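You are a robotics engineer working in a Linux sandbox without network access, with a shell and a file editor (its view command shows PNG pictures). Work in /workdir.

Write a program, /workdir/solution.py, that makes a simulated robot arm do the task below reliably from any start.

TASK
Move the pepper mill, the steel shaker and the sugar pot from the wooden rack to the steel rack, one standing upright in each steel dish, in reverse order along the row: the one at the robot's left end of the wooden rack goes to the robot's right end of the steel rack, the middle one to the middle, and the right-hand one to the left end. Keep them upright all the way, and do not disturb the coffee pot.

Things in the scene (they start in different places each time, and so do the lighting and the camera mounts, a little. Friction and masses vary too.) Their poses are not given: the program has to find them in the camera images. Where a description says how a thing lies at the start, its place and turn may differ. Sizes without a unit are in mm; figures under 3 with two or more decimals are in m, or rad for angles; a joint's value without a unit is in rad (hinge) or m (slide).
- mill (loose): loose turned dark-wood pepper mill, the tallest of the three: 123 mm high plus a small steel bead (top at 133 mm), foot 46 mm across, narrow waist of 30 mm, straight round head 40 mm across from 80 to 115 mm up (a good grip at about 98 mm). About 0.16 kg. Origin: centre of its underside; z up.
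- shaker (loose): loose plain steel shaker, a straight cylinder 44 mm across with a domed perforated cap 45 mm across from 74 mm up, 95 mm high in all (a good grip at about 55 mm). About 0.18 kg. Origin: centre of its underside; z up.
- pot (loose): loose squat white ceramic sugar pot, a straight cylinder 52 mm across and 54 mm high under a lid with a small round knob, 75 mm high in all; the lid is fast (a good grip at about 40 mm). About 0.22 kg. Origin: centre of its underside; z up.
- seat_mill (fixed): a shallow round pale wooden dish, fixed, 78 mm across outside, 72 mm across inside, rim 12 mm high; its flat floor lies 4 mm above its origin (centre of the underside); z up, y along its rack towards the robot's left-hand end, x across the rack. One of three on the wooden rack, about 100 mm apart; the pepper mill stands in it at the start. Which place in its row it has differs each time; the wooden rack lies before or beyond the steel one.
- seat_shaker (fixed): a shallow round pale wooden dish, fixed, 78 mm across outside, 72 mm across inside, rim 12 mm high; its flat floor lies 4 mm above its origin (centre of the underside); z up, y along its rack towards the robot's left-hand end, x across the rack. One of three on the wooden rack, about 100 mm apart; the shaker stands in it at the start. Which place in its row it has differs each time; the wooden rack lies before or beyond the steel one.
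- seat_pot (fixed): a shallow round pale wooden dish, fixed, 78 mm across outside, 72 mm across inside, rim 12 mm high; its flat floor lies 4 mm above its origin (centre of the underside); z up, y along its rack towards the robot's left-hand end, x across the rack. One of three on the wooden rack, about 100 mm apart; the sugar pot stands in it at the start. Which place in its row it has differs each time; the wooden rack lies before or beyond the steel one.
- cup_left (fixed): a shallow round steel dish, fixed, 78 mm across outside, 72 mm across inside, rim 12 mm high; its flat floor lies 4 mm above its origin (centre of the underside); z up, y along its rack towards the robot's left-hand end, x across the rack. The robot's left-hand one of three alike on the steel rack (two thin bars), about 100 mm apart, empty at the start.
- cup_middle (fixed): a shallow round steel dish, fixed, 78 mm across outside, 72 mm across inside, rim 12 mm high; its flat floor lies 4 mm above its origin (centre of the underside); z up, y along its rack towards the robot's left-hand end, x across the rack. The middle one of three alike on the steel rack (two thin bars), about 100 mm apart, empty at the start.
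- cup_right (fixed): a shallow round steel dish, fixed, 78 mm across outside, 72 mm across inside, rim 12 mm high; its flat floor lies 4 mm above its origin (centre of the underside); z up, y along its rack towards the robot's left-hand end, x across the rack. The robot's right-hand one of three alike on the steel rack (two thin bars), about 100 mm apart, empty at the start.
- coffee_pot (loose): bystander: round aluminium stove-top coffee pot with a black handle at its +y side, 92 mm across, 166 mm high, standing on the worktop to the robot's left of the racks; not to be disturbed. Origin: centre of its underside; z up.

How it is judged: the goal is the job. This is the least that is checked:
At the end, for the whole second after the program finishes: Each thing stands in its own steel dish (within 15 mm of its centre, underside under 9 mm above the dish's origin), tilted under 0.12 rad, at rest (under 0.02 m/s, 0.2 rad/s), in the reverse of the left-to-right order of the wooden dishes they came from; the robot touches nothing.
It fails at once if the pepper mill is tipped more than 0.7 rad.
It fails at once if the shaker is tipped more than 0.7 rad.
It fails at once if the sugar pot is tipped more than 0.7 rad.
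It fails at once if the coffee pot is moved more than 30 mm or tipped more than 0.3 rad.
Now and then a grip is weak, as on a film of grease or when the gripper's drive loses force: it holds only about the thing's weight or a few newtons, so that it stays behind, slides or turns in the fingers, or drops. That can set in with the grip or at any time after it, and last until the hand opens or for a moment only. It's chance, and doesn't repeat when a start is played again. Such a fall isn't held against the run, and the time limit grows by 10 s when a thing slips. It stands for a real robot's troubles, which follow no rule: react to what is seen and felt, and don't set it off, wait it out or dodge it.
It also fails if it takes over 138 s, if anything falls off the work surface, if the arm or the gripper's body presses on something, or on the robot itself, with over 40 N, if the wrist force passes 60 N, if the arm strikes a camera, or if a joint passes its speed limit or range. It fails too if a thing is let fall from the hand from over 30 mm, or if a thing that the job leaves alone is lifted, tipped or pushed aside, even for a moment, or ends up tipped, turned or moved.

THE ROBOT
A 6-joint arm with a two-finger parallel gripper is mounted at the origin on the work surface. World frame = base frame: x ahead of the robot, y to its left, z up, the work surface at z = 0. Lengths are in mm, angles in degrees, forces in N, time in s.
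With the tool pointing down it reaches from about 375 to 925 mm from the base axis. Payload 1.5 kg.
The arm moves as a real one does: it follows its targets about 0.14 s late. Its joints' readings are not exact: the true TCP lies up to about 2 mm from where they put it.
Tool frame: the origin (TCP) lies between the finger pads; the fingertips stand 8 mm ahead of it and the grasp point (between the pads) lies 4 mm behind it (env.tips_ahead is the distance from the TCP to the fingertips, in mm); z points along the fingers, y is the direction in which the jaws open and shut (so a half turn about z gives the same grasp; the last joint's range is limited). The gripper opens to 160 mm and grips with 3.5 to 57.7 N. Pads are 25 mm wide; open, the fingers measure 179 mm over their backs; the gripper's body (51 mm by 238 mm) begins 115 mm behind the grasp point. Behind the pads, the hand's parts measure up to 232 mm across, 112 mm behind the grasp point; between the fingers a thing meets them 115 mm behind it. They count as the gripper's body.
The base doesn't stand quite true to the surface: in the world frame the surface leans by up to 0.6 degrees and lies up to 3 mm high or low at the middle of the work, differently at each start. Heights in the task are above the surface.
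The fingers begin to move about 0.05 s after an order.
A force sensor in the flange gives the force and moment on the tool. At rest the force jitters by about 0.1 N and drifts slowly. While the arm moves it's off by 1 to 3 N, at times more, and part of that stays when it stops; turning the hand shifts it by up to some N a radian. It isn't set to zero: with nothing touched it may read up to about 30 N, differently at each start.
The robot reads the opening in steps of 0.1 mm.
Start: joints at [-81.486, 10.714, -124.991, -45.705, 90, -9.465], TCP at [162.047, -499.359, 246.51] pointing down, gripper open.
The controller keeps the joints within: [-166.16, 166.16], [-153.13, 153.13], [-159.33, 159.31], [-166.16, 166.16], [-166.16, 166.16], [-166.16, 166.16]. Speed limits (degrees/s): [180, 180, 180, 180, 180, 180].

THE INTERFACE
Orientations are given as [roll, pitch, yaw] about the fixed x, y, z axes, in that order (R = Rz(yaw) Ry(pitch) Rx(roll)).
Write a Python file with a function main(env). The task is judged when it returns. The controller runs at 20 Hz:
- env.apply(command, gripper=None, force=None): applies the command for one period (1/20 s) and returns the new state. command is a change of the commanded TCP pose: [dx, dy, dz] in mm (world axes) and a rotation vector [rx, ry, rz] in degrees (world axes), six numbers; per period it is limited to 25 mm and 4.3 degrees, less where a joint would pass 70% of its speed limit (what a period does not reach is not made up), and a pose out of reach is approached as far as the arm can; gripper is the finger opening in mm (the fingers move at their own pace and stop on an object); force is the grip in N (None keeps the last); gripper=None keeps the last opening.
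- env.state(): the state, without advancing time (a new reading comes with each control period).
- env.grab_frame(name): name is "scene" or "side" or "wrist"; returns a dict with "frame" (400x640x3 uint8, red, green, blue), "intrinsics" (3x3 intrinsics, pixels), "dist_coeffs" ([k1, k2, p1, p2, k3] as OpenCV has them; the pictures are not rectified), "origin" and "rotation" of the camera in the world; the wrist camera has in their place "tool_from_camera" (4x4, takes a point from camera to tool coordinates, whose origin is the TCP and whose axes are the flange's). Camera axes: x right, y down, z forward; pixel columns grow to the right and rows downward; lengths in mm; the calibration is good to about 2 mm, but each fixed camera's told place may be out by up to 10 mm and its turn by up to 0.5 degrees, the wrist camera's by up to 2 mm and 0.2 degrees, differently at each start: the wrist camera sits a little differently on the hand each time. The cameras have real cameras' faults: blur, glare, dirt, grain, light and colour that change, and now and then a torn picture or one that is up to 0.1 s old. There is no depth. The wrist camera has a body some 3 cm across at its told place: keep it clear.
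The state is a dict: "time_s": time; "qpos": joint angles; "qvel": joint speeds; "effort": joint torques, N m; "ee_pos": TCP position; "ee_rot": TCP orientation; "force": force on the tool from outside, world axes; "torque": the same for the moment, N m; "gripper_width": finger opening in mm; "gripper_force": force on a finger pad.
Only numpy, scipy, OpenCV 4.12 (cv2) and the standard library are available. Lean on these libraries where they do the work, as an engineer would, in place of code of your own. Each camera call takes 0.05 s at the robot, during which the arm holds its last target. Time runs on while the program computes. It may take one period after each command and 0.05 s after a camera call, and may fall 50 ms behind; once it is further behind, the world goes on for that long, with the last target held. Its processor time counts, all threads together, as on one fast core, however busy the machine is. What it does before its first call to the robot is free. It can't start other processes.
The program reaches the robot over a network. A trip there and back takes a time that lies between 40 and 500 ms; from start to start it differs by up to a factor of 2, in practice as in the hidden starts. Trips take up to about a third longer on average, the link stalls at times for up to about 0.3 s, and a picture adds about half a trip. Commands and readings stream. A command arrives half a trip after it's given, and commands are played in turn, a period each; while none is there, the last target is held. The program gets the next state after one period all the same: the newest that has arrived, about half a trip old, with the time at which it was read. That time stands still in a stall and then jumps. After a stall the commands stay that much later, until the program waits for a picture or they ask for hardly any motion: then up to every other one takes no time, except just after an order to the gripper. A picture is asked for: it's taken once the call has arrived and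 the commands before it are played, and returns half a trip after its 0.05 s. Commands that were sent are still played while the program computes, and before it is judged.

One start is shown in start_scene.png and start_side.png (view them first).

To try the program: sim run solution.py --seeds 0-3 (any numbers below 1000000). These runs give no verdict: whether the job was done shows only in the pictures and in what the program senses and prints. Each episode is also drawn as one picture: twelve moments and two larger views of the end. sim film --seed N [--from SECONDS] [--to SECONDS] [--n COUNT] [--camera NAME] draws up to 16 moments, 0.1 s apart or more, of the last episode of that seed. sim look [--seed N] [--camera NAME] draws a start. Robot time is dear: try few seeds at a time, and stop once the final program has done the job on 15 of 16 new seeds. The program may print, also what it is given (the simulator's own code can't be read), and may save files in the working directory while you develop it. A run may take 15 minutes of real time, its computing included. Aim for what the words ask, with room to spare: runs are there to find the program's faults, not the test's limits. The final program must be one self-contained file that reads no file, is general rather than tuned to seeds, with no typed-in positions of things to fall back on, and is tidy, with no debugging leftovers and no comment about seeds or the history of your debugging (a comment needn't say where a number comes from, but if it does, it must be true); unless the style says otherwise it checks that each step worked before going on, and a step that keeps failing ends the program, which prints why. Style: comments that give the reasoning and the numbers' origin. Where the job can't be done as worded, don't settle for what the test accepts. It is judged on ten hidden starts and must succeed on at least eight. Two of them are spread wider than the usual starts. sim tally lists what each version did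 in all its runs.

View /workdir/start_scene.png

View /workdir/start_side.png

```bash
cd /workdir; ls -la; sim --help; sim run --help; sim look --help; sim film --help; nproc; python3 -V
```

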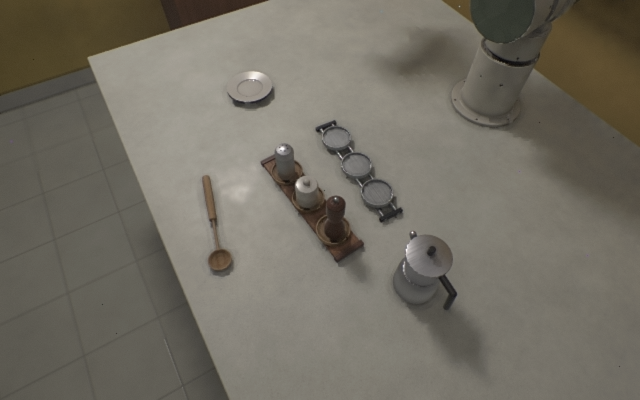

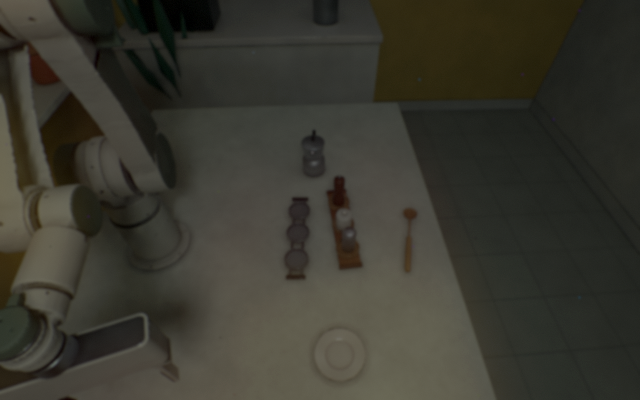

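```text
total 536
drwxr-xr-x  3 agent agent   4096 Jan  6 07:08 .
drwxr-xr-x 23 root  root    4096 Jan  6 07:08 ..
drwxr-xr-x  2 agent agent   4096 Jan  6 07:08 pics
-rw-r--r--  1 agent agent 272119 Jan  1  1970 start_scene.png
-rw-r--r--  1 agent agent 259270 Jan  1  1970 start_side.png
usage: sim [-h] {run,look,film,tally} ...

positional arguments:
  {run,look,film,tally}

options:
  -h, --help            show this help message and exit
usage: sim run [-h] [--seeds SEEDS] [--film] program

positional arguments:
  program

options:
  -h, --help     show this help message and exit
  --seeds SEEDS
  --film
usage: sim look [-h] [--seed SEED] [--camera CAMERA]

options:
  -h, --help       show this help message and exit
  --seed SEED
  --camera CAMERA
usage: sim film [-h] [--seed SEED] [--from START] [--to STOP] [--n N]
                [--camera CAMERA]

options:
  -h, --help       show this help message and exit
  --seed SEED
  --from START
  --to STOP
  --n N
  --camera CAMERA
4
Python 3.13.15
```

```bash
cd /workdir; for s in 0 1 2 3 4 5; do sim look --seed $s; done; sim look --seed 0 --camera wrist; ls pics; python3 -c "import cv2,scipy,numpy;print(cv2.__version__,scipy.__version__,numpy.__version__)"; pip list 2>/dev/null
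```

```text
picture: /workdir/pics/look_1.png
picture: /workdir/pics/look_2.png
picture: /workdir/pics/look_3.png
picture: /workdir/pics/look_4.png
picture: /workdir/pics/look_5.png
picture: /workdir/pics/look_6.png
picture: /workdir/pics/look_7.png
look_1.png
look_2.png
look_3.png
look_4.png
look_5.png
look_6.png
look_7.png
4.12.0 1.16.1 2.3.5
```

```bash
cd /workdir; python3 -c "
import cv2,numpy as np
im=[cv2.imread(f'pics/look_{i}.png') for i in range(1,8)]
print([i.shape for i in im])
cv2.imwrite('m.png',np.vstack([np.hstack(im[i:i+2]) for i in (0,2,4)]))"
```

View /workdir/m.png

View /workdir/pics/look_7.png

```text
[(400, 640, 3), (400, 640, 3), (400, 640, 3), (400, 640, 3), (400, 640, 3), (400, 640, 3), (400, 640, 3)]
```

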